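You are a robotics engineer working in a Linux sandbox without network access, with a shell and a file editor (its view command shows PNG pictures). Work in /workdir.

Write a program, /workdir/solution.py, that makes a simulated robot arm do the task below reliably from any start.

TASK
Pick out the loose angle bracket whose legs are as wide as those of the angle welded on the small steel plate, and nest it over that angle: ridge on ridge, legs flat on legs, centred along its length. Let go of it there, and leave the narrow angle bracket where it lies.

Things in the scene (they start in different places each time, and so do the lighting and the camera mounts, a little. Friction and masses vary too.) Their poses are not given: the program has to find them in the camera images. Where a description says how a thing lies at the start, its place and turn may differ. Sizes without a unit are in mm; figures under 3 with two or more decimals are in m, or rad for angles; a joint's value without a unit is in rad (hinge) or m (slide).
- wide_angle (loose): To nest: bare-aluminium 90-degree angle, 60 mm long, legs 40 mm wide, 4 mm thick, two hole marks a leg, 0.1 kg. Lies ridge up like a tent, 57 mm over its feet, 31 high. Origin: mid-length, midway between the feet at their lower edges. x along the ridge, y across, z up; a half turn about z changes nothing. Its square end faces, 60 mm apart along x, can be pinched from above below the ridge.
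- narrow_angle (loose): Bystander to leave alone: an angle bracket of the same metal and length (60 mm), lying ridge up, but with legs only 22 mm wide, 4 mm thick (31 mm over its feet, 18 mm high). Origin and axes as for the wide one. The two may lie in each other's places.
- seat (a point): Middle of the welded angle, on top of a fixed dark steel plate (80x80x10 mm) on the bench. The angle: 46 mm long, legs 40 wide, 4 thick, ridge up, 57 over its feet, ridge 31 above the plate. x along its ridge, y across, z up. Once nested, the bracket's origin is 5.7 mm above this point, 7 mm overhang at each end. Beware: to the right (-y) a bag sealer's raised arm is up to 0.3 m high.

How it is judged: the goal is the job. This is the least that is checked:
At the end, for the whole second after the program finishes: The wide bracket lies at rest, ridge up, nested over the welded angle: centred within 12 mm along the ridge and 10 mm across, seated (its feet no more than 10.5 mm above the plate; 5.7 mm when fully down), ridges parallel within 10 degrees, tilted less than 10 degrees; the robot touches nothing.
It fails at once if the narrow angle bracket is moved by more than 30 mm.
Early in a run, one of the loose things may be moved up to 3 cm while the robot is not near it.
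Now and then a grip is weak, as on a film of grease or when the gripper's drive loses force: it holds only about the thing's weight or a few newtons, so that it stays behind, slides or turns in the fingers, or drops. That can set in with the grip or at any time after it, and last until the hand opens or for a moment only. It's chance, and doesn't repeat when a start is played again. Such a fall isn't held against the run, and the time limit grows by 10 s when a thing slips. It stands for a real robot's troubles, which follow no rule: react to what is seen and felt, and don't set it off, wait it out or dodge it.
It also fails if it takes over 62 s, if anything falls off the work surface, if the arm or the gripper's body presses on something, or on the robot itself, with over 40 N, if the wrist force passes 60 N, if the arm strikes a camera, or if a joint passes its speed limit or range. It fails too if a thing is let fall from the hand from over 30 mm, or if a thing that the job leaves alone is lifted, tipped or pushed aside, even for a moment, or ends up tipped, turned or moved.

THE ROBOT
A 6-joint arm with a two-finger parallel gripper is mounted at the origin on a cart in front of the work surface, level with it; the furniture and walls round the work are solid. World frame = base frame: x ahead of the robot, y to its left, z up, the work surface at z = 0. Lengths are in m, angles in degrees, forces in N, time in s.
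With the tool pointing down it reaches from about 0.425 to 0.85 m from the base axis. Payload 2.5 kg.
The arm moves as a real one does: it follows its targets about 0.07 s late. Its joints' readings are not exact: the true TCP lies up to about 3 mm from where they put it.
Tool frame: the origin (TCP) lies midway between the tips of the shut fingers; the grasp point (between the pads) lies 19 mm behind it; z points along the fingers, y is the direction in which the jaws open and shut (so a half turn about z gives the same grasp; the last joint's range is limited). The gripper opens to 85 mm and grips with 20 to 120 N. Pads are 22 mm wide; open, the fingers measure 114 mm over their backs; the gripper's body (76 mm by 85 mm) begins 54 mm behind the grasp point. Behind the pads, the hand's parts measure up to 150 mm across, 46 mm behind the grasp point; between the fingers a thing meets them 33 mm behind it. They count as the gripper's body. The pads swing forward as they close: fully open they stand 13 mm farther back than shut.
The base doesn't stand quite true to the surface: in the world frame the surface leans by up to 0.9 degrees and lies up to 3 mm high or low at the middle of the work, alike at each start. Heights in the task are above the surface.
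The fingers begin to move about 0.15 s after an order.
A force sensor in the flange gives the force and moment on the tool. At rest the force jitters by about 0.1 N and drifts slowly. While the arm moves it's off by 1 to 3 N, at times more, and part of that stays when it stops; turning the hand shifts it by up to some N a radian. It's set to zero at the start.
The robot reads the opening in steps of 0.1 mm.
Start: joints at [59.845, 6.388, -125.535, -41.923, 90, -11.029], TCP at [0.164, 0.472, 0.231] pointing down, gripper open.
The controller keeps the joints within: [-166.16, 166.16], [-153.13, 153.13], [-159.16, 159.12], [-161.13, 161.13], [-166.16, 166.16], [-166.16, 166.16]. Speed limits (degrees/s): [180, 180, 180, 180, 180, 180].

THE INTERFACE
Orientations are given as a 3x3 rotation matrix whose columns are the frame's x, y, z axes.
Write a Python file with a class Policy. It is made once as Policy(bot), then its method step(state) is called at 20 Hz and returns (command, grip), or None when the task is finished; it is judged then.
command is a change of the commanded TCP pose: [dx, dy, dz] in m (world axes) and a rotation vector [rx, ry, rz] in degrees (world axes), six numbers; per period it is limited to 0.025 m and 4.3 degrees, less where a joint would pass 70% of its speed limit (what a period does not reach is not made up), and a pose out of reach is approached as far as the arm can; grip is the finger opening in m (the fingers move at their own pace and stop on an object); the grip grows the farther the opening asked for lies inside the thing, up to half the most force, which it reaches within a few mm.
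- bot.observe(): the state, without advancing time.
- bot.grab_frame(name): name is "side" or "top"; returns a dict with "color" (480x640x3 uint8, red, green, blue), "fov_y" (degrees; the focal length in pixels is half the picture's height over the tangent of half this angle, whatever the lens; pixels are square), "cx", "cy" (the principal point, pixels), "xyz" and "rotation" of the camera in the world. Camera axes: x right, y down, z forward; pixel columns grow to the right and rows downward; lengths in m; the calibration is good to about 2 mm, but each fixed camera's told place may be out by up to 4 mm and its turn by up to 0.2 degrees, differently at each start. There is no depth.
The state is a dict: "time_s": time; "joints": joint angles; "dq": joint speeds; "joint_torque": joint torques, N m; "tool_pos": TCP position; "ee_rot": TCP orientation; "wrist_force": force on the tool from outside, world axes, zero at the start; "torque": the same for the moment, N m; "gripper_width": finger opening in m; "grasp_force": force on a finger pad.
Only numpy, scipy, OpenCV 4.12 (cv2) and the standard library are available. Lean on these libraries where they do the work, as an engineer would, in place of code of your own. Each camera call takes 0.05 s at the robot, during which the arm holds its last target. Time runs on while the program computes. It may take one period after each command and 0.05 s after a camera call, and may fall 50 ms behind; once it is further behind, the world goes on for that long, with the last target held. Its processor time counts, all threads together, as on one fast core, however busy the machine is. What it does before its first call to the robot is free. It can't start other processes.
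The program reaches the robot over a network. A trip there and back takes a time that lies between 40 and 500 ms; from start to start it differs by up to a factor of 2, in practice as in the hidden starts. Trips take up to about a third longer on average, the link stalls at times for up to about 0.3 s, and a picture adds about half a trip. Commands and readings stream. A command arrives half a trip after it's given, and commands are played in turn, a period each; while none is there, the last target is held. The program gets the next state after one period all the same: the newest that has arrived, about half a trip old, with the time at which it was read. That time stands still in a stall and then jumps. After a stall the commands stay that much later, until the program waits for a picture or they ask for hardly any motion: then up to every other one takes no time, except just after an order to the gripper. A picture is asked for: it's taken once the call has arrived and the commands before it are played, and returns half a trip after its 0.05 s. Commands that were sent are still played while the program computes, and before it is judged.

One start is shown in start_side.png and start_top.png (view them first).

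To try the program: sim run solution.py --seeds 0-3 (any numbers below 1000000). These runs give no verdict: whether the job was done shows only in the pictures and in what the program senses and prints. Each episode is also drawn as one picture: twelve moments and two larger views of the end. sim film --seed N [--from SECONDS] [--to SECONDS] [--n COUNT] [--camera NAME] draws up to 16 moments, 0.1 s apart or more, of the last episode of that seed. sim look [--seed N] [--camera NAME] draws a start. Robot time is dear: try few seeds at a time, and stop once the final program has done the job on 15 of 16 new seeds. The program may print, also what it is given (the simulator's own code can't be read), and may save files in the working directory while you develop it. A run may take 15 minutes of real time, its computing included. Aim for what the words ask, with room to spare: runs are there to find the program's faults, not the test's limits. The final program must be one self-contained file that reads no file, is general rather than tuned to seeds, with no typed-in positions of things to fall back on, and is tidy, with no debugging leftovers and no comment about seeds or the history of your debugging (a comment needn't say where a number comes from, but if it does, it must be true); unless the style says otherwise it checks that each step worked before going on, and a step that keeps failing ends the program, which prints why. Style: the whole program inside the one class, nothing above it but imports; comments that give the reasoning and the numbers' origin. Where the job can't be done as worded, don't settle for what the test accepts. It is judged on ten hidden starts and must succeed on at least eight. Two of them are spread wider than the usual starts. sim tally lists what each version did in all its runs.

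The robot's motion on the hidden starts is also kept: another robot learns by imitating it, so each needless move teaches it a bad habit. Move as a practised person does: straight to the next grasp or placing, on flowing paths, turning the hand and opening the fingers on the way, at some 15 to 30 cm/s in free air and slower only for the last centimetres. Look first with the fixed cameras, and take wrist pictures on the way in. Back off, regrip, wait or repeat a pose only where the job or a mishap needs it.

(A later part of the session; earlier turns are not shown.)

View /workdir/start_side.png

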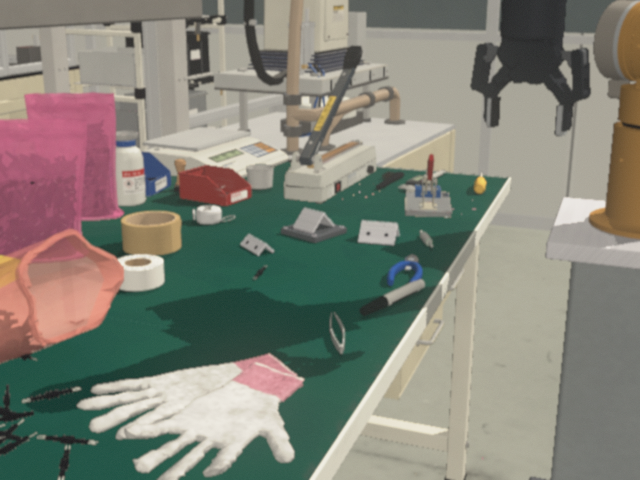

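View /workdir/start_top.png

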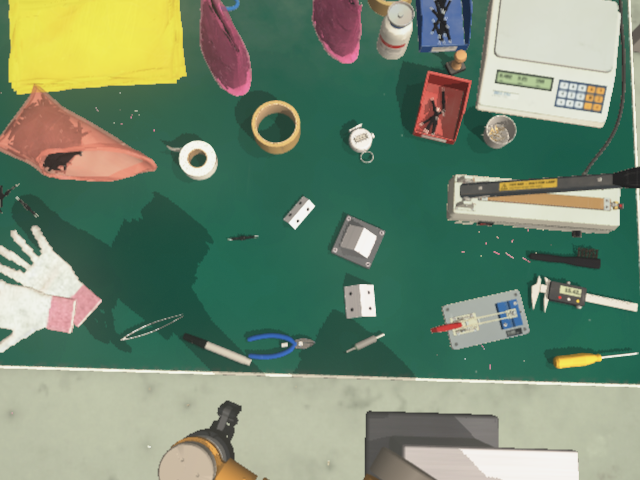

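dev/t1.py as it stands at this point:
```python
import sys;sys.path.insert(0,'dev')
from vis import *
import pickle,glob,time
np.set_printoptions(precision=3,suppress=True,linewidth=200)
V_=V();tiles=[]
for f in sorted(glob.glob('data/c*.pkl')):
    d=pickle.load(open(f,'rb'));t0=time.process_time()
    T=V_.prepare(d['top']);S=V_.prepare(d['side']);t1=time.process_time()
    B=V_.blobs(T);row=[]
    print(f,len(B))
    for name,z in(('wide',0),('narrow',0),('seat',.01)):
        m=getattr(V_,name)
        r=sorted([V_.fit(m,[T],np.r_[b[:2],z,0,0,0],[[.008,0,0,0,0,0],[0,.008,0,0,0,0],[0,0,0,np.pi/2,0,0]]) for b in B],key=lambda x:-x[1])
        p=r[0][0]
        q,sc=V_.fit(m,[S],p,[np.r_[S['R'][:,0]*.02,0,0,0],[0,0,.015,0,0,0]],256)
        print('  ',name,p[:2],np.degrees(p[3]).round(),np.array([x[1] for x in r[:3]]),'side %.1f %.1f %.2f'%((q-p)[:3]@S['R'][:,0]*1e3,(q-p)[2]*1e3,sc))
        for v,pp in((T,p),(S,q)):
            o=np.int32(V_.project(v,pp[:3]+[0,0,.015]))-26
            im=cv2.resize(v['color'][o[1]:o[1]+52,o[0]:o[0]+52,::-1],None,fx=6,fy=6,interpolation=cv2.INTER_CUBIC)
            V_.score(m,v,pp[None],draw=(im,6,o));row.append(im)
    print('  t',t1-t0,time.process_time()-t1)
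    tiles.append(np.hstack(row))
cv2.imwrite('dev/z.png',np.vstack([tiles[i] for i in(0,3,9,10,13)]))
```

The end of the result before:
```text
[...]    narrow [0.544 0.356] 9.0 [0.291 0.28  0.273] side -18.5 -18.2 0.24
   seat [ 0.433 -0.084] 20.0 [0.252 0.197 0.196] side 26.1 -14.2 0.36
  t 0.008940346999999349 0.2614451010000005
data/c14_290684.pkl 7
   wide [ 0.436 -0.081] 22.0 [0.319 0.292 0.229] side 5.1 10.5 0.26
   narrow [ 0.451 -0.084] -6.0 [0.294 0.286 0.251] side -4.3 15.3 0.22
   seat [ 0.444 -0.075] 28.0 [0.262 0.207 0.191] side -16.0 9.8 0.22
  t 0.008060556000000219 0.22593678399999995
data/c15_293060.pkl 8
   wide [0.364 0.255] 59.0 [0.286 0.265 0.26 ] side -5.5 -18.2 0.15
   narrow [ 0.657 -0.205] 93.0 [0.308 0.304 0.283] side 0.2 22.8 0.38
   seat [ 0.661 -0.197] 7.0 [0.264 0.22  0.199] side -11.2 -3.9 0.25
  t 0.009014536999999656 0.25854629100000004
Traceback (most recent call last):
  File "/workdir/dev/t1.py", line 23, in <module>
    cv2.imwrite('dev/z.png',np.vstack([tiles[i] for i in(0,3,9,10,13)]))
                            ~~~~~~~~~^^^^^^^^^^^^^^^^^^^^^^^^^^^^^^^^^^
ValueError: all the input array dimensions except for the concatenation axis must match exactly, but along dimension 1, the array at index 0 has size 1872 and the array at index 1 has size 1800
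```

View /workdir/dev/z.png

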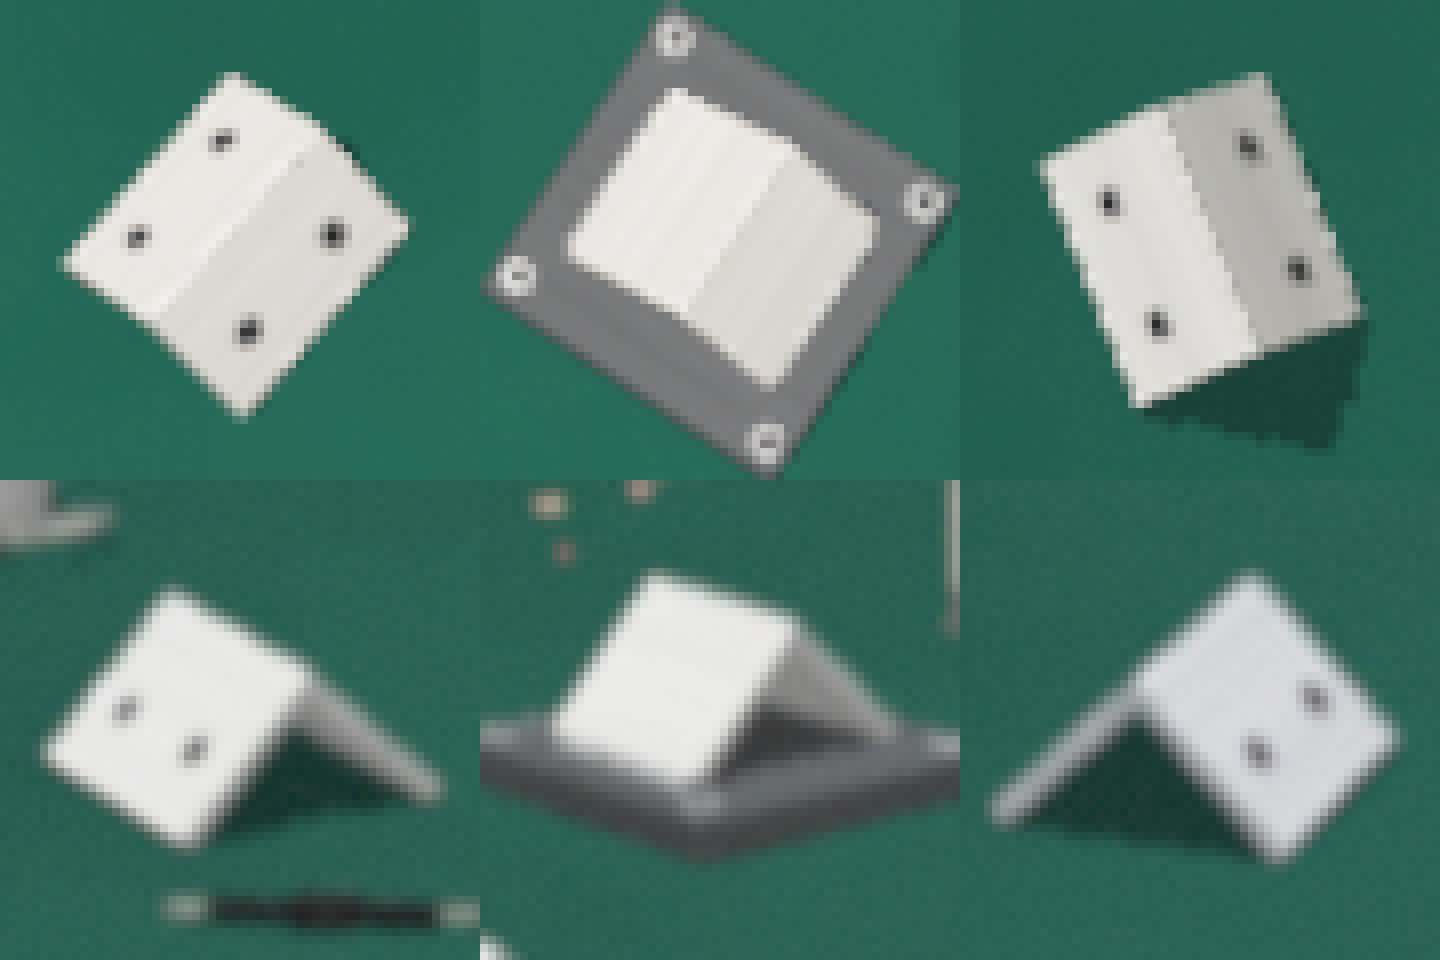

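```bash
cd /workdir; sed -i 's/SG=1/SG=-1/' dev/vis.py; cat >> dev/t1.py <<'E'
E
python3 - <<'E'
s=open('dev/t1.py').read()
s=s.replace("        q,sc=","""        if m['holes']:
            sp=T['maps'][1][...,2];o=[]
            R=Rotation.from_euler('ZYX',p[3:]).as_matrix()
            for h,k in zip(m['points'][12:],(0,0,5,5)):
                u=np.int32(V_.project(T,p[:3]+R@h)+.5);w=sp[u[1]-2:u[1]+3,u[0]-2:u[0]+3]**2
                c=u+np.array([w.sum(0)@np.arange(-2,3),w.sum(1)@np.arange(-2,3)])/w.sum()
                e=R.T@(T['xyz']-p[:3]);ray=R.T@T['R']@np.r_[(c-T['c'])/T['f'],1];n=m['normals'][k]
                o.append(np.abs(e+ray*(m['offs'][k]-n@e)/(n@ray))[:2]*[1e3,1414])
            print('      holes',np.mean(o,0))
        q,sc=""")
open('dev/t1.py','w').write(s)
E
python3 dev/t1.py
```

View /workdir/dev/z.png

```text
data/c00_312801.pkl 9
      holes [15.103 24.207]
   wide [0.556 0.394] -41.0 [0.957 0.481 0.466] side 3.1 -4.4 0.86
      holes [15.014 13.348]
   narrow [0.45  0.374] -28.0 [0.964 0.512 0.498] side 3.1 -4.7 0.89
   seat [0.548 0.4  ] -40.0 [0.72  0.718 0.564] side -3.0 -10.1 0.67
  t 0.015770791999999867 0.2744747420000002
data/c01_314981.pkl 6
      holes [15.061 24.232]
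   wide [0.624 0.284] 51.0 [0.948 0.483 0.448] side 0.1 6.0 0.84
      holes [15.092 13.474]
   narrow [0.418 0.348] 16.0 [0.953 0.518 0.506] side 0.0 5.5 0.91
   seat [0.627 0.291] 54.0 [0.695 0.68  0.544] side -1.2 -3.2 0.63
  t 0.01445764099999991 0.19994788500000005
data/c02_315062.pkl 9
      holes [14.994 24.252]
   wide [0.591 0.326] 14.0 [0.943 0.434 0.417] side 0.9 5.2 0.88
      holes [15.147 13.396]
   narrow [0.444 0.368] 16.0 [0.946 0.499 0.491] side 0.4 4.9 0.88
   seat [0.582 0.325] 13.0 [0.687 0.561 0.521] side 0.8 -4.7 0.68
  t 0.011580378999999974 0.28557082999999994
data/c03_299480.pkl 10
      holes [15.115 24.241]
   wide [0.56  0.368] -5.0 [0.948 0.528 0.467] side -1.3 -2.5 0.89
      holes [15.086 13.26 ]
   narrow [0.455 0.373] -34.0 [0.944 0.511 0.481] side -1.5 -3.3 0.89
   seat [0.566 0.367] -2.0 [0.685 0.672 0.532] side 9.9 -14.5 0.70
  t 0.009581977999999935 0.3128958180000001
data/c04_290531.pkl 10
      holes [14.987 24.201]
   wide [0.493 0.263] 63.0 [0.953 0.467 0.395] side -1.0 2.4 0.86
      holes [14.971 13.239]
   narrow [0.549 0.391] -35.0 [0.948 0.513 0.51 ] side -0.6 3.6 0.85
   seat [0.608 0.178] -15.0 [0.731 0.707 0.554] side -1.6 2.1 0.71
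  t 0.00779163599999988 0.31460944999999985
data/c05_316852.pkl 10
      holes [15.014 24.242]
   wide [0.586 0.29 ] 34.0 [0.968 0.453 0.418] side -5.2 -1.1 0.90
      holes [14.961 13.303]
   narrow [0.434 0.328] 13.0 [0.967 0.498 0.478] side -5.2 -0.5 0.92
   seat [0.511 0.12 ] -29.0 [0.76  0.702 0.554] side -6.4 -1.9 0.75
  t 0.011026519000000068 0.3194759039999999
data/c06_299198.pkl 10
      holes [15.111 24.565]
   wide [0.47  0.456] -89.0 [0.943 0.414 0.401] side 1.3 2.6 0.85
      holes [15.043 13.396]
   narrow [0.622 0.346] 38.0 [0.94  0.475 0.475] side 1.9 3.4 0.92
   seat [0.599 0.237] -8.0 [0.721 0.694 0.527] side 1.6 2.6 0.81
  t 0.008446397000000161 0.3170076449999999
data/c07_316899.pkl 11
      holes [15.072 24.23 ]
   wide [0.524 0.323] 31.0 [0.966 0.515 0.462] side 1.0 2.9 0.90
      holes [14.995 13.326]
   narrow [0.423 0.369] -34.0 [0.963 0.513 0.502] side 0.1 3.2 0.85
   seat [0.618 0.185] -19.0 [0.753 0.695 0.568] side 0.6 2.7 0.73
  t 0.01040229799999981 0.3439555460000001
data/c08_286882.pkl 10
      holes [15.021 24.315]
   wide [0.381 0.261] 79.0 [0.953 0.492 0.48 ] side 0.6 -6.6 0.78
      holes [15.053 13.185]
   narrow [0.543 0.388] -27.0 [0.955 0.503 0.497] side 1.2 -5.6 0.87
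   seat [0.517 0.171] 19.0 [0.741 0.704 0.579] side 0.0 -7.4 0.82
  t 0.008963227000000185 0.3125249079999999
data/c09_292653.pkl 9
      holes [15.14  24.262]
   wide [0.404 0.279] 23.0 [0.951 0.431 0.42 ] side -13.1 4.8 0.89
      holes [15.009 13.491]
   narrow [0.606 0.376] 11.0 [0.946 0.524 0.483] side -12.0 6.2 0.88
   seat [0.411 0.283] 22.0 [0.707 0.666 0.578] side -13.4 -4.6 0.72
  t 0.009076766999999819 0.28342466899999996
data/c10_302980.pkl 7
      holes [15.086 24.23 ]
   wide [0.499 0.292] -62.0 [0.949 0.478 0.444] side -1.4 -1.4 0.72
      holes [15.08  13.395]
   narrow [0.419 0.399] -6.0 [0.945 0.518 0.513] side -0.8 -0.4 0.86
   seat [0.548 0.136] -24.0 [0.7   0.695 0.55 ] side -1.8 -2.6 0.54
  t 0.008329935999999982 0.22484806100000032
data/c11_289485.pkl 10
      holes [15.093 24.308]
   wide [0.445 0.379] -55.0 [0.959 0.455 0.43 ] side 1.5 7.8 0.81
      holes [15.041 13.413]
   narrow [0.574 0.358] -14.0 [0.963 0.501 0.499] side 1.4 8.5 0.87
   seat [0.503 0.248] 20.0 [0.761 0.719 0.53 ] side 1.5 6.9 0.79
  t 0.011107539000000166 0.30605722700000015
data/c12_296166.pkl 10
      holes [14.919 24.249]
   wide [0.661 0.26 ] -65.0 [0.948 0.516 0.457] side -1.7 3.9 0.84
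      holes [15.088 13.38 ]
   narrow [0.451 0.321] 5.0 [0.972 0.504 0.48 ] side -1.7 3.0 0.93
   seat [0.41  0.213] -23.0 [0.729 0.706 0.594] side -2.3 2.7 0.80
  t 0.008540267000000767 0.31548669299999954
data/c13_314402.pkl 8
      holes [15.118 24.346]
   wide [0.493 0.437] 79.0 [0.952 0.469 0.427] side 5.0 3.1 0.76
      holes [15.017 13.407]
   narrow [0.544 0.356] 10.0 [0.95  0.487 0.487] side 3.9 3.3 0.77
   seat [0.489 0.428] 79.0 [0.699 0.683 0.528] side -6.8 -12.3 0.52
  t 0.01048023800000042 0.2590919009999997
data/c14_290684.pkl 7
      holes [15.123 24.259]
   wide [0.407 0.404] -94.0 [0.954 0.429 0.424] side -3.8 3.0 0.84
      holes [15.093 13.426]
   narrow [0.558 0.337] -30.0 [0.945 0.536 0.503] side -2.4 2.6 0.83
   seat [0.615 0.206] 25.0 [0.753 0.694 0.54 ] side -3.0 1.5 0.82
  t 0.008058595999999696 0.2292506679999997
data/c15_293060.pkl 8
      holes [15.074 24.214]
   wide [0.363 0.255] 58.0 [0.937 0.464 0.414] side 2.6 -0.2 0.86
      holes [15.065 13.437]
   narrow [0.583 0.381] 31.0 [0.938 0.493 0.487] side 2.4 1.2 0.92
   seat [0.358 0.248] 58.0 [0.685 0.643 0.526] side -9.5 -13.1 0.64
  t 0.010519237999999653 0.257158478
```

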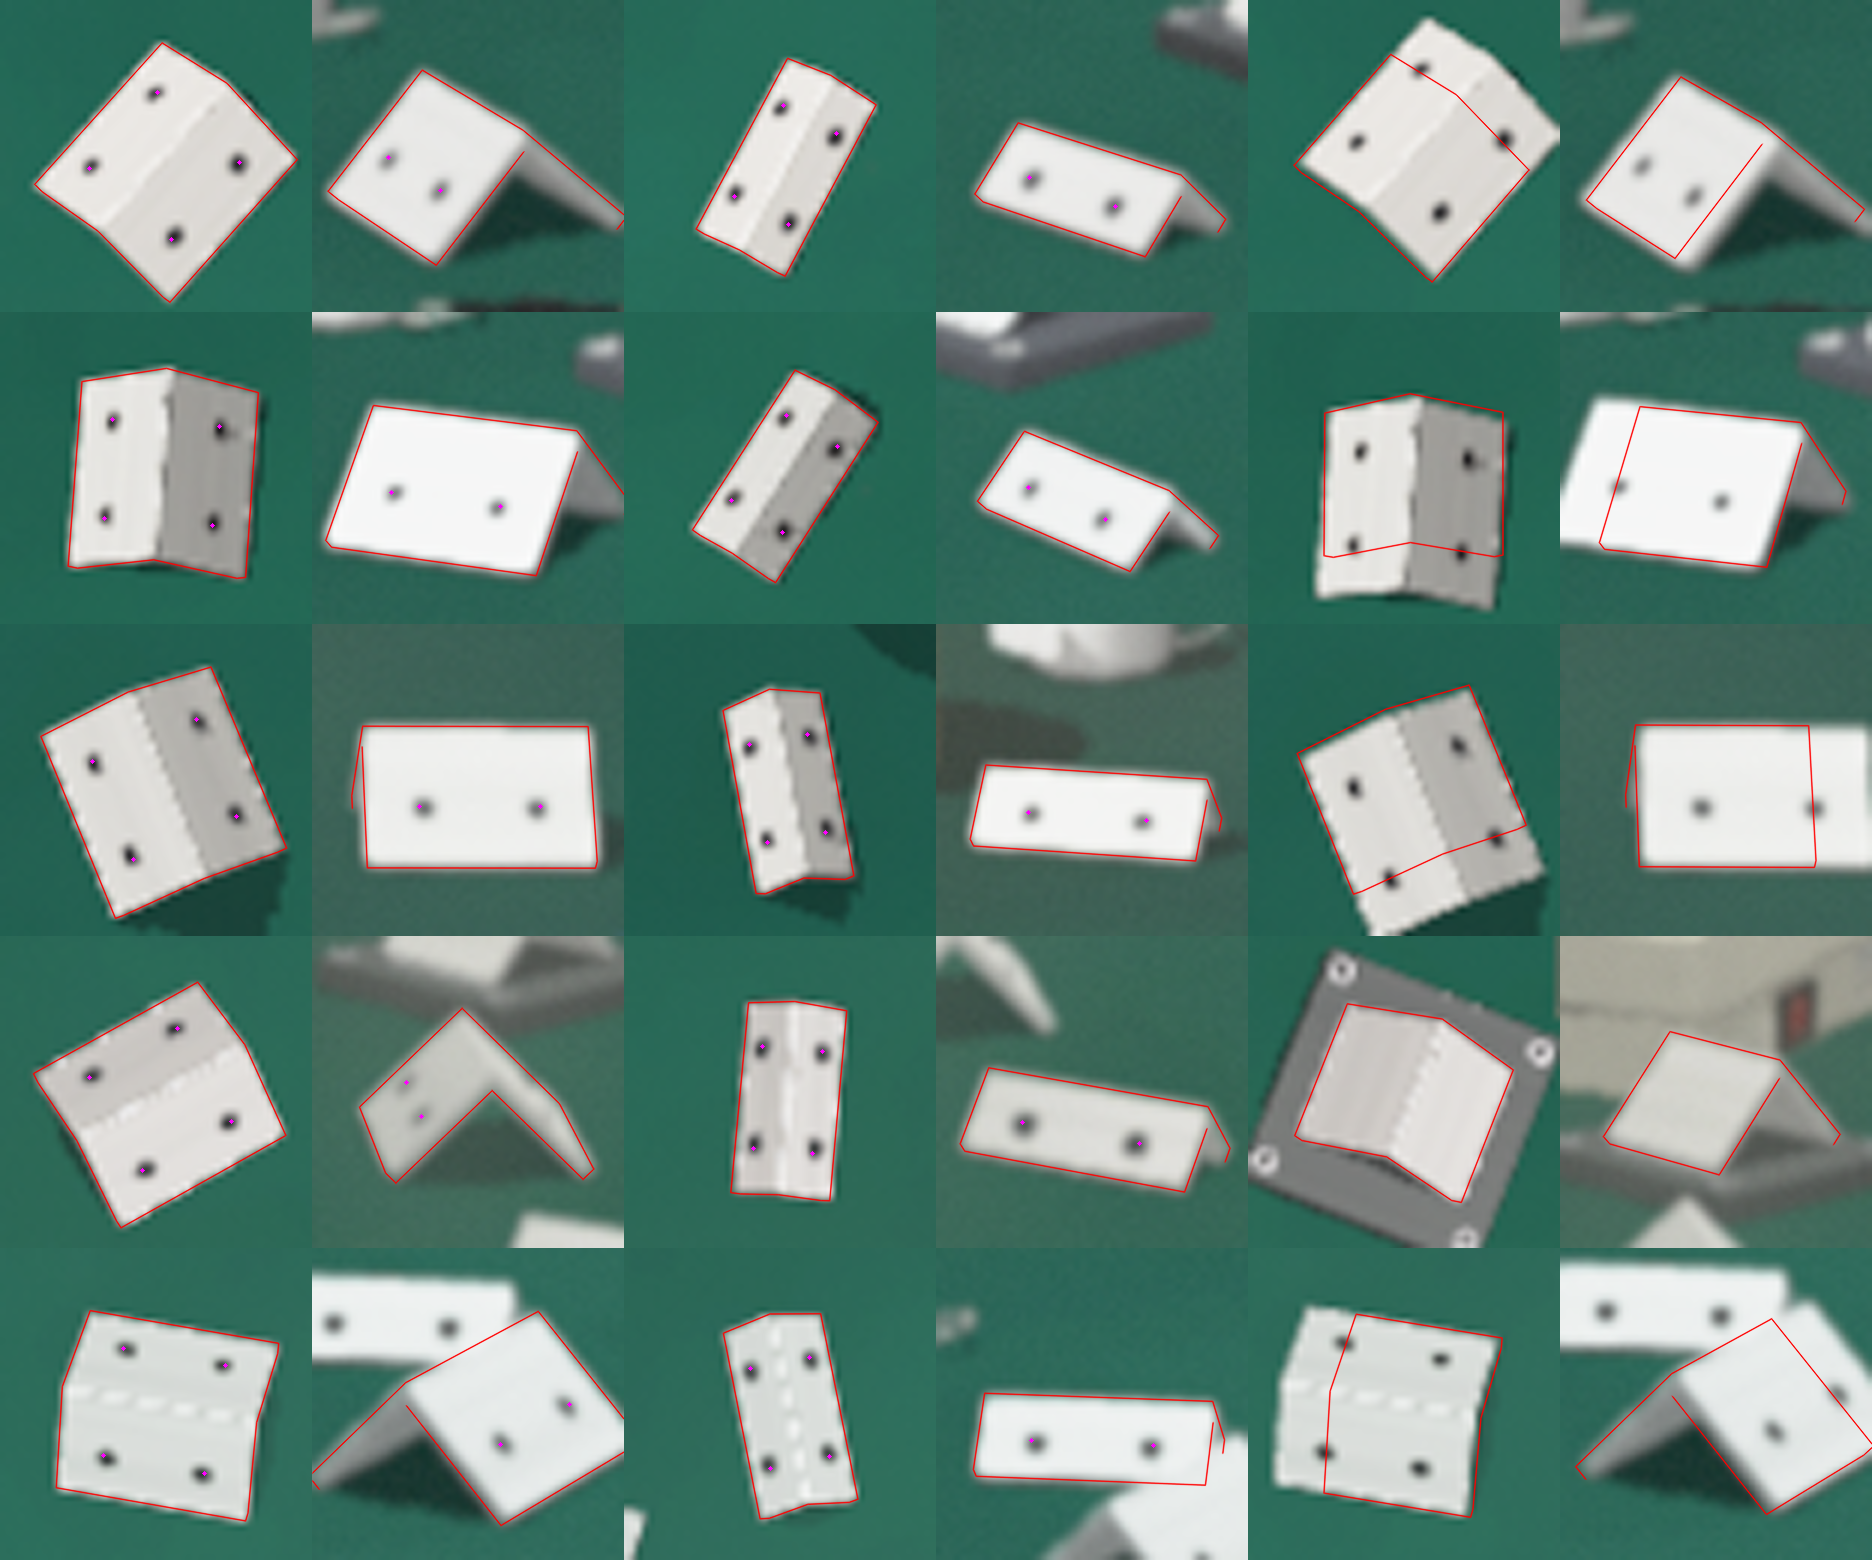

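```bash
cd /workdir; cat > solution.py <<'E'
import cv2
import numpy as np
from scipy.spatial.transform import Rotation
from scipy.stats import qmc


class Policy:
    """Nest the wide angle bracket over the welded angle.

    A pose is [x, y, z, yaw, pitch, roll] in m and rad, with x along the ridge and z up.
    An angle's pose is that of its pinch point and the hand's is that of its grasp point,
    so a bracket that is held properly has the same pose as the hand.
    """

    DT = 0.05
    PINCH = 0.024
    GRASP_POINT = 0.019
    PLATE = 0.010
    NEST = 0.0057
    HOVER = 0.050
    OPEN, SHUT = 0.085, 0.050
    SPEED, TURN = 0.30, np.radians(75)
    TOOL_AXES = np.array([[0, 1, 0], [1, 0, 0], [0, 0, -1.0]])
    UP = np.array([0, 0, 1.0, 0, 0, 0])

    def __init__(self, bot):
        self.bot = bot
        self.wide = [self.angle_model(0.060, 0.040, holes=True)]
        self.welded = [self.angle_model(0.046, 0.040, holes=False)]
        plate = [(-0.04, 0), (0.04, 0), (0.04, -self.PLATE), (-0.04, -self.PLATE)]
        self.fixture = self.welded + [self.prism(plate, 0.080)]
        self.spread = 2 * qmc.Sobol(6, seed=0).random(8192) - 1
        self.grip = self.OPEN
        self.script = self.job()

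    def step(self, state):
        self.state = state
        return next(self.script, None)

    # ---- the job

    def job(self):
        self.hand = self.measured_hand()
        self.home = self.hand.copy()
        bracket = self.survey()
        bracket, nested = self.choose_turns(bracket)
        yield from self.travel(bracket + self.HOVER * self.UP)
        bracket = self.look_again(bracket)
        ok = yield from self.pick(bracket)
        yield from self.travel(nested + self.HOVER * self.UP, lift=True)
        goal = self.aim(bracket, nested)
        yield from self.set_down(goal)
        yield from self.release()

    def survey(self):
        top, side = self.picture("top"), self.picture("side")
        spots = self.bright_spots(top)
        self.seat, s1 = self.find(self.fixture, top, spots, self.PLATE + self.PINCH)
        bracket, s2 = self.find(self.wide, top, spots, self.PINCH)
        self.right = np.r_[side["axes"][:, 0], 0, 0, 0]
        seen, s3 = self.fit(self.wide, [side], bracket, [0.02 * self.right, 0.015 * self.UP])
        gap = seen - bracket
        seen, s4 = self.fit(self.welded, [side], self.seat + gap, [0.002 * self.right, 0.004 * self.UP])
        seat_gap = seen - self.seat
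        self.top_shift = -(gap @ self.right) / 2 * self.right
        self.side_shift, self.seat_shift = gap + self.top_shift, seat_gap + self.top_shift
        self.seat = self.seat - self.top_shift
        print("survey", np.round([s1, s2, s3, s4], 2), gap[:3] * 1e3, seat_gap[:3] * 1e3)
        return bracket - self.top_shift

    def look_again(self, bracket):
        side = self.picture("side", self.side_shift)
        seen, score = self.fit(self.wide, [side], bracket, self.on_bench(0.035, 0.4), n=2048)
        print("again", (seen - bracket) * [1e3, 1e3, 1e3, 57, 57, 57], score)
        return seen

    def choose_turns(self, bracket):
        nested = self.seat + self.NEST * self.UP
        plans = []
        for i in range(-2, 3):
            for j in range(-2, 3):
                a, b = self.half_turns(bracket, i), self.half_turns(nested, j)
                wrist = [np.arctan2(p[1], p[0]) - p[3] - np.pi / 2 for p in (a, b)]
                if np.abs(wrist).max() < np.radians(150):
                    plans.append((abs(a[3] - self.hand[3]) + 3 * abs(b[3] - a[3]), a, b))
        return min(plans, key=lambda plan: plan[0])[1:]

    @staticmethod
    def half_turns(pose, count):
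        sign = (-1) ** (count % 2)
        return pose * [1, 1, 1, 1, sign, sign] + [0, 0, 0, count * np.pi, 0, 0]

    def pick(self, bracket):
        yield from self.follow(self.path(bracket, 0.15))
        self.grip = self.SHUT
        for _ in range(30):
            yield self.command(self.hand)
            if self.state["grasp_force"] > 15 and self.state["gripper_width"] < 0.064:
                return True

    def aim(self, bracket, nested):
        side = self.picture("side", self.seat_shift)
        seen, score = self.fit(self.wide, [side], self.hand,
                               [0.012 * self.right, 0.015 * self.UP, [0, 0, 0, 0, 0, 0.7]], n=1024)
        print("held", (seen - self.hand) @ self.right * 1e3, (seen - self.hand) * [1e3, 1e3, 1e3, 57, 57, 57], score)
        across = [np.array([-np.sin(p[3]), np.cos(p[3])]) for p in (bracket, nested)]
        effect = np.eye(2) - np.outer(across[1], across[0])
        spread = effect @ effect.T + 0.1 * np.eye(2)
        u = self.right[:2]
        miss = spread @ u / (u @ spread @ u) * ((seen - self.hand) @ self.right)
        return nested - np.r_[miss, 0, 0, 0, 0]

    def set_down(self, goal):
        rest = self.state["wrist_force"]
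        yield from self.follow(self.path(goal + 0.008 * self.UP, 0.12))
        while self.hand[2] > goal[2] - 0.006 and (self.state["wrist_force"] - rest)[2] < 5:
            yield self.command(self.hand - 0.015 * self.DT * self.UP)
        print("contact", (self.measured_hand() - goal)[:3] * 1e3, (self.hand - goal)[2] * 1e3)
        for _ in range(10):
            yield self.command(self.hand)

    def release(self):
        self.grip = self.OPEN
        while self.state["gripper_width"] < 0.07:
            yield self.command(self.hand)
        yield from self.follow(self.path(self.hand + self.HOVER * self.UP, 0.15))

    # ---- motion

    @staticmethod
    def rotation(pose):
        return Rotation.from_euler("ZYX", pose[..., 3:])

    def measured_hand(self):
        tool = np.asarray(self.state["ee_rot"])
        angles = Rotation.from_matrix(tool @ self.TOOL_AXES).as_euler("ZYX")
        return np.r_[self.state["tool_pos"] - self.GRASP_POINT * tool[:, 2], angles]

    def command(self, pose):
        old, new = self.rotation(self.hand), self.rotation(pose)
        tip = [0, 0, -self.GRASP_POINT]
        shift = pose[:3] - self.hand[:3] + new.apply(tip) - old.apply(tip)
        self.hand = pose
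        return np.r_[shift, (new * old.inv()).as_rotvec(degrees=True)], self.grip

    def path(self, goal, speed, start=None):
        start = self.hand if start is None else start
        change = goal - start
        distance = np.linalg.norm(change[:3])
        seconds = max(1.5 * distance / speed, 1.5 * np.linalg.norm(change[3:]) / self.TURN,
                      np.sqrt(6 * distance / 1.2), self.DT)
        t = np.linspace(0, 1, int(np.ceil(seconds / self.DT)) + 1)[1:, None]
        return start + t * t * (3 - 2 * t) * change

    def travel(self, goal, lift=False):
        start = self.hand.copy()
        if lift:
            start[2] = goal[2]
        poses = self.path(goal, self.SPEED, start)
        if lift:
            rise = self.path(start, 0.2) - start
            poses = np.vstack([np.tile(start, (len(rise) // 2, 1)), poses])
            poses[:len(rise)] += rise
        yield from self.follow(poses)

    def follow(self, poses):
        for pose in poses:
            yield self.command(pose)

    # ---- vision

    def prism(self, profile, length):
        profile = np.array(profile) - [0, self.PINCH]
        n = len(profile)
        run = np.roll(profile, -1, axis=0) - profile
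        flanks = np.c_[np.zeros(n), -run[:, 1], run[:, 0]] / np.hypot(*run.T)[:, None]
        corners = np.vstack([np.c_[np.full(n, x), profile] for x in (-length / 2, length / 2)])
        edges = []
        for i in range(n):
            j = (i + 1) % n
            edges += [(i, i + n, i, (i - 1) % n), (j, i, i, n), (i + n, j + n, i, n + 1)]
        return {"corners": corners, "edges": np.array(edges).T,
                "normals": np.vstack([flanks, [-1, 0, 0], [1, 0, 0]]),
                "offsets": np.r_[(flanks * corners[:n]).sum(axis=1), length / 2, length / 2],
                "inner": np.zeros(n + 2, bool), "holes": None}

    def angle_model(self, length, leg, holes):
        a, t = leg / np.sqrt(2), 0.004 / np.sqrt(2)
        model = self.prism([(0, a + t), (a, t), (a - t, 0), (0, a - t), (t - a, 0), (-a, t)], length)
        model["inner"][[2, 3]] = True
        if holes:
            model["holes"] = np.array([(x, y, 0.4 * a + t - self.PINCH)
                                       for y in (0.6 * a, -0.6 * a) for x in (-0.015, 0.015)])
        return model

    def picture(self, name, shift=np.zeros(6)):
        frame = self.bot.grab_frame(name)
        red, green, blue = cv2.split(frame["color"])
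        grey = np.sqrt(cv2.min(cv2.min(red, green), blue), dtype=np.float32)
        dots = cv2.morphologyEx(grey, cv2.MORPH_BLACKHAT, np.ones((5, 5)))
        maps = []
        for blur in (1.6, 0.7):
            soft, gain = cv2.GaussianBlur(grey, (0, 0), blur), (blur + 0.7) / 16
            maps.append(cv2.merge([cv2.Sobel(soft, -1, 1, 0, scale=gain), cv2.Sobel(soft, -1, 0, 1, scale=gain),
                                   cv2.GaussianBlur(dots, (0, 0), blur) * (blur + 0.3) ** 2 / 2]))
        return {"color": frame["color"], "maps": maps, "eye": frame["xyz"] - shift[:3],
                "axes": np.asarray(frame["rotation"]), "centre": np.array([frame["cx"], frame["cy"]]),
                "focal": len(grey) / 2 / np.tan(np.radians(frame["fov_y"]) / 2)}

    @staticmethod
    def project(view, points):
        local = (points - view["eye"]) @ view["axes"]
        return (view["focal"] * local[..., :2] / local[..., 2:] + view["centre"]).astype(np.float32)

    def score(self, part, view, poses, sharp):
        turn, origin = self.rotation(poses).as_matrix().transpose(0, 2, 1), poses[:, None, :3]
        eye = np.einsum("nij,nj->ni", turn, view["eye"] - poses[:, :3])
        facing = (eye @ part["normals"].T - part["offsets"]) / np.linalg.norm(eye, axis=1, keepdims=True)
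        front = facing > 0
        inside = front & part["inner"]
        a, b, left, right = part["edges"]
        sign = (front[:, left].astype(np.float32) - front[:, right]) * ~(inside[:, left] | inside[:, right])
        corners = self.project(view, part["corners"] @ turn + origin)
        run = corners[:, b] - corners[:, a]
        length = np.hypot(run[..., 0], run[..., 1]) + 1e-6
        samples = corners[:, a, None] + run[:, :, None] * np.linspace(0.12, 0.88, 5, dtype=np.float32)[:, None]
        slope = cv2.remap(view["maps"][sharp], samples.reshape(len(poses), -1, 2), None, cv2.INTER_LINEAR)
        slope = slope.reshape(*samples.shape[:3], 3)
        run = (run * (sign / length)[..., None])[:, :, None]
        contrast = np.tanh(np.maximum(slope[..., 0] * run[..., 1] - slope[..., 1] * run[..., 0], -0.1))
        outline = np.average(contrast.mean(axis=2), axis=1, weights=length * np.abs(sign) + 1e-6)
        if part["holes"] is None:
            return outline
        holes = self.project(view, part["holes"] @ turn + origin)
        dark = np.tanh(cv2.remap(view["maps"][sharp], holes, None, cv2.INTER_LINEAR)[..., 2])
        weight = np.clip(facing[:, [0, 0, 5, 5]] - 0.15, 0, 0.3) / 2
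        return (outline + (dark * weight).sum(axis=1)) / (1 + weight.sum(axis=1))

    def fit(self, parts, views, pose, ranges, n=256, starts=2):
        ranges = np.array(ranges, float)
        spread = self.spread[:, :len(ranges)]
        size = np.linalg.norm(ranges * [1, 1, 1, 0.03, 0.03, 0.03], axis=1)

        def rate(x, sharp):
            poses = pose + x.reshape(-1, len(ranges)) @ ranges
            scores = [self.score(part, view, poses, sharp) for part in parts for view in views]
            return np.mean(scores, axis=0).reshape(x.shape[:-1])

        scores, best = rate(spread[:n], 0), []
        for _ in range(starts):
            best.append(spread[scores.argmax()])
            scores[np.linalg.norm((spread[:n] - best[-1]) * size, axis=1) < 0.008] = -1
        best = np.array(best)
        for i, radius in enumerate(np.geomspace(0.005, 0.0003, 3 * len(ranges) + 1)):
            nudges = np.vstack([np.zeros(len(ranges)), spread[64 * i:64 * i + 63]])
            trials = best[:, None] + nudges * np.minimum(radius / size, 0.5)
            scores = rate(trials, int(radius < 0.003))
            best = trials[np.arange(starts), scores.argmax(axis=1)]
        return pose + best[scores.max(axis=1).argmax()] @ ranges, scores.max()

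    @staticmethod
    def on_bench(shift, turn):
        return np.diag([shift, shift, 0, turn, 0, 0])[[0, 1, 3]]

    def bright_spots(self, top):
        mask = cv2.inRange(cv2.cvtColor(top["color"], cv2.COLOR_RGB2HSV), (0, 0, 80), (180, 80, 255))
        mask = cv2.morphologyEx(mask, cv2.MORPH_CLOSE, np.ones((3, 3)))
        depth = cv2.distanceTransform(mask, cv2.DIST_L2, 5)
        depth = cv2.GaussianBlur(depth, (0, 0), 2)
        peaks = (depth == cv2.dilate(depth, np.ones((15, 15)))) & (depth > 6) & (depth < 26)
        pixels = cv2.connectedComponentsWithStats(peaks.astype(np.uint8))[3][1:]
        rays = np.c_[(pixels - top["centre"]) / top["focal"], np.ones(len(pixels))] @ top["axes"].T
        spots = (top["eye"] + rays * (0.015 - top["eye"][2]) / rays[:, 2:])[:, :2]
        reach = np.hypot(*spots.T)
        return spots[(reach > 0.38) & (reach < 0.88)]

    def find(self, parts, top, spots, height):
        fits = [self.fit(parts, [top], np.r_[spot, height, 0, 0, 0], self.on_bench(0.008, np.pi / 2), n=512)
                for spot in spots]
        return max(fits, key=lambda found: found[1], default=(None, 0))
E
cat > dev/t2.py <<'E'
import sys;sys.path.insert(0,'.')
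from solution import *
import pickle,glob,time
np.set_printoptions(precision=3,suppress=True,linewidth=200)
class B:
    def grab_frame(s,n): return s.d[n]
for f in sorted(glob.glob('data/c*.pkl')):
    b=B();b.d=pickle.load(open(f,'rb'));P=Policy(b);t=time.process_time()
    br=P.survey();t=time.process_time()-t
    top=P.picture('top');sp=P.bright_spots(top)
    print('   ',len(sp),round(t,2),br[[0,1,3]],P.seat[[0,1,3]],[np.sort([P.fit(m,[top],np.r_[s,h,0,0,0],P.on_bench(.008,np.pi/2),n=512)[1] for s in sp])[-2:] for m,h in((P.fixture,.034),(P.wide,.024))])
    t=time.process_time();P.look_again(br+[.01,.02,0,.1,0,0]);print('   ',time.process_time()-t)
E
python3 dev/t2.py
cat > dev/wrap.py <<'E'

_Base=Policy
import pickle,os
np.set_printoptions(precision=2,suppress=True,linewidth=200)
class Policy(_Base):
    def __init__(s,bot):
        s.log=[];s.frames=[]
        class Bot:
            def grab_frame(_,n):
                f=bot.grab_frame(n);s.frames.append((n,s.state['time_s'],f,getattr(s,'hand',None)));return f
            def observe(_): return bot.observe()
        super().__init__(Bot())
    def step(s,st):
        r=super().step(st)
        s.log.append((st,s.hand.copy(),s.grip,s.measured_hand()))
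        if r is None or len(s.log)%40==0:
            if not hasattr(s,'fn'): s.fn='/workdir/data/r%d.pkl'%int(s.frames[0][2]['xyz'][0]*1e6);print(s.fn)
            if r is None: pickle.dump((s.log,s.frames),open(s.fn,'wb'))
        return r
    def job(s):
        yield from super().job()
        print('done at %.1f'%s.state['time_s'])
        h=s.home.copy();h[3]=s.hand[3]+.6
        yield from s.follow(s.path(h,.4))
        top=s.picture('top',s.top_shift);s.picture('side')
        n=s.seat+s.NEST*s.UP
        p,sc=s.fit(s.wide,[top],n,s.on_bench(.015,.3),n=1024)
        print('FINAL along/across',s.rotation(n).inv().apply((p-n)[:3])[:2]*1e3,'yaw %.1f score %.2f'%(np.degrees(p[3]-n[3]),sc))
E
cat solution.py dev/wrap.py > dev/run.py; sim run dev/run.py --seeds 0-1
```

```text
survey [0.77 0.96 0.86 0.79] [-3.156 -1.15  -4.578] [-2.377 -0.866 -5.368]
    18 0.58 [ 0.554  0.393 -0.712] [ 0.426  0.218 -0.595] [array([0.443, 0.774], dtype=float32), array([0.477, 0.964])]
again [ -9.213 -20.332   0.     -3.534   0.      0.   ] 0.872286631510808
    0.027138439000000236
survey [0.75 0.95 0.84 0.74] [-0.637 -0.253  6.126] [-0.497 -0.197  4.965]
    15 0.5 [0.624 0.284 0.885] [0.525 0.177 0.11 ] [array([0.411, 0.755], dtype=float32), array([0.482, 0.953])]
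again [ -9.798 -19.938   0.     -5.065   0.      0.   ] 0.8448249124563657
    0.02725654199999994
survey [0.71 0.95 0.89 0.71] [-1.075 -0.371  5.299] [-1.061 -0.367  5.04 ]
    17 0.55 [0.591 0.326 0.227] [0.456 0.273 0.538] [array([0.415, 0.708], dtype=float32), array([0.462, 0.95 ])]
again [ -9.82  -19.94    0.     -5.021   0.      0.   ] 0.8868275101368244
    0.025450151000000254
survey [0.75 0.95 0.9  0.81] [ 1.907  0.703 -2.633] [ 2.109  0.778 -4.264]
    17 0.54 [ 0.561  0.368 -0.096] [ 0.531  0.221 -0.492] [array([0.357, 0.751], dtype=float32), array([0.532, 0.953])]
again [-10.051 -20.01    0.     -5.778   0.      0.   ] 0.8969240555396446
    0.02460541799999927
survey [0.79 0.96 0.87 0.71] [0.673 0.235 2.333] [1.254 0.438 2.242]
    16 0.48 [0.493 0.263 1.116] [ 0.608  0.178 -0.258] [array([0.442, 0.785], dtype=float32), array([0.536, 0.959])]
again [-10.343 -19.95    0.     -7.109   0.      0.   ] 0.8700870733994703
    0.024138966999999845
survey [0.8  0.97 0.9  0.75] [ 4.832  1.861 -1.02 ] [ 6.059  2.334 -1.999]
    15 0.45 [0.588 0.291 0.603] [ 0.514  0.121 -0.505] [array([0.436, 0.802], dtype=float32), array([0.521, 0.971])]
again [-10.113 -20.121   0.     -6.189   0.      0.   ] 0.9032929172882667
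    0.024254409999999282
survey [0.76 0.95 0.85 0.81] [-1.466 -0.556  2.863] [-1.764 -0.669  2.488]
    21 0.62 [0.47  0.456 1.592] [ 0.598  0.237 -0.151] [array([0.412, 0.759], dtype=float32), array([0.478, 0.95 ])]
again [ -9.852 -20.274   0.     -7.62    0.      0.   ] 0.8592173182047329
    0.024776171000000957
survey [0.79 0.97 0.91 0.73] [-0.44  -0.17   2.973] [-0.545 -0.211  2.652]
    22 0.65 [0.524 0.323 0.552] [ 0.618  0.185 -0.329] [array([0.408, 0.795], dtype=float32), array([0.506, 0.969])]
again [-10.622 -20.114   0.     -7.965   0.      0.   ] 0.9138771754044752
    0.028369150999999704
survey [0.8  0.96 0.78 0.82] [-1.218 -0.48  -6.273] [-0.284 -0.112 -7.456]
    18 0.57 [0.381 0.26  1.399] [0.516 0.171 0.326] [array([0.44 , 0.796], dtype=float32), array([0.548, 0.96 ])]
again [-10.46  -18.404   0.     -7.306   0.      0.   ] 0.7902594346266526
    0.03002227500000032
survey [0.75 0.96 0.9  0.71] [12.05   4.699  4.858] [12.375  4.825  4.476]
    19 0.61 [0.41  0.282 0.388] [ 0.573  0.214 -0.57 ] [array([0.439, 0.75 ], dtype=float32), array([0.456, 0.957])]
again [-10.072 -20.237   0.     -6.184   0.      0.   ] 0.8989217029168055
    0.029580952999999965
survey [0.76 0.95 0.72 0.54] [ 1.477  0.542 -1.396] [ 1.603  0.588 -2.469]
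    19 0.61 [ 0.5    0.292 -1.069] [ 0.548  0.136 -0.423] [array([0.434, 0.76 ], dtype=float32), array([0.471, 0.955])]
again [-10.217 -19.954   0.     -6.722   0.      0.   ] 0.7179356237610549
    0.02573297900000071
survey [0.8  0.97 0.81 0.8 ] [-1.512 -0.544  7.784] [-1.539 -0.554  6.865]
    18 0.56 [ 0.444  0.379 -0.959] [0.502 0.247 0.346] [array([0.451, 0.803], dtype=float32), array([0.472, 0.967])]
again [-10.144 -19.822   0.     -5.953   0.      0.   ] 0.8130184737018472
    0.02841906999999999
survey [0.8  0.96 0.84 0.8 ] [1.528 0.579 3.841] [2.249 0.852 2.656]
    20 0.63 [ 0.662  0.26  -1.146] [ 0.411  0.213 -0.399] [array([0.412, 0.802], dtype=float32), array([0.543, 0.957])]
again [-10.222 -19.523   0.     -5.524   0.      0.   ] 0.8367628070834106
    0.026239131000000526
survey [0.75 0.96 0.77 0.78] [-4.505 -1.67   3.08 ] [-3.351 -1.242  2.613]
    17 0.53 [0.49  0.437 1.376] [ 0.438  0.289 -0.28 ] [array([0.433, 0.753], dtype=float32), array([0.439, 0.956])]
again [-10.087 -20.146   0.     -6.542   0.      0.   ] 0.7678158581256866
    0.025526769999999033
survey [0.77 0.96 0.85 0.82] [3.521 1.285 3.13 ] [2.54  0.927 1.344]
    16 0.49 [ 0.408  0.405 -1.638] [0.617 0.206 0.432] [array([0.439, 0.772], dtype=float32), array([0.457, 0.958])]
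again [-10.023 -19.958   0.     -5.98    0.      0.   ] 0.8470443257918725
    0.025843589000000833
survey [0.73 0.95 0.86 0.75] [-2.292 -0.817 -0.081] [-2.159 -0.769  0.734]
    17 0.55 [0.362 0.255 1.017] [ 0.507  0.275 -0.55 ] [array([0.424, 0.729], dtype=float32), array([0.463, 0.946])]
again [-10.39  -20.361   0.     -7.509   0.      0.   ] 0.8636955068661616
    0.028119470000000035
seed 0: ran (12.62 s, 0.5 s of it while the program computed)
  peaks (forces smoothed over 0.04 s; joint_speed as a share of its limit): {'wrist_N': 57.5, 'joint_speed': 0.32}
  printed:
    survey [0.77 0.96 0.86 0.79] [-3.16 -1.15 -4.58] [-2.38 -0.87 -5.37]
    /workdir/data/r312801.pkl
    again [ 0.7  -0.05  0.    2.17  0.    0.  ] 0.8506650672509121
    held -3.2936918386171805 [ 3.04  1.11  3.02  0.    0.   -0.14] 0.6859787702560424
    contact [3.34 4.62 6.08] -5.5000000000000115
    done at 9.2
    FINAL along/across [-2.8   0.02] yaw 0.4 score 0.82
seed 1: ran (12.75 s, 0.45 s of it while the program computed)
  peaks (forces smoothed over 0.04 s; joint_speed as a share of its limit): {'wrist_N': 25.15, 'joint_speed': 0.29}
  printed:
    survey [0.71 0.95 0.89 0.71] [-1.07 -0.37  5.3 ] [-1.06 -0.37  5.04]
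    /workdir/data/r315062.pkl
    again [-0.23  0.88  0.    1.2   0.    0.  ] 0.838124176630607
    held -6.561110478165685 [ 6.19  2.14  0.77  0.    0.   -0.65] 0.6368031066197615
    contact [3.2  3.69 6.65] -4.7500000000000115
    done at 9.3
    FINAL along/across [-0.15 -0.38] yaw 0.1 score 0.73
seed 0 drawn, picture: /workdir/pics/film_18_0.png
seed 1 drawn, picture: /workdir/pics/film_18_1.png
2 run
```

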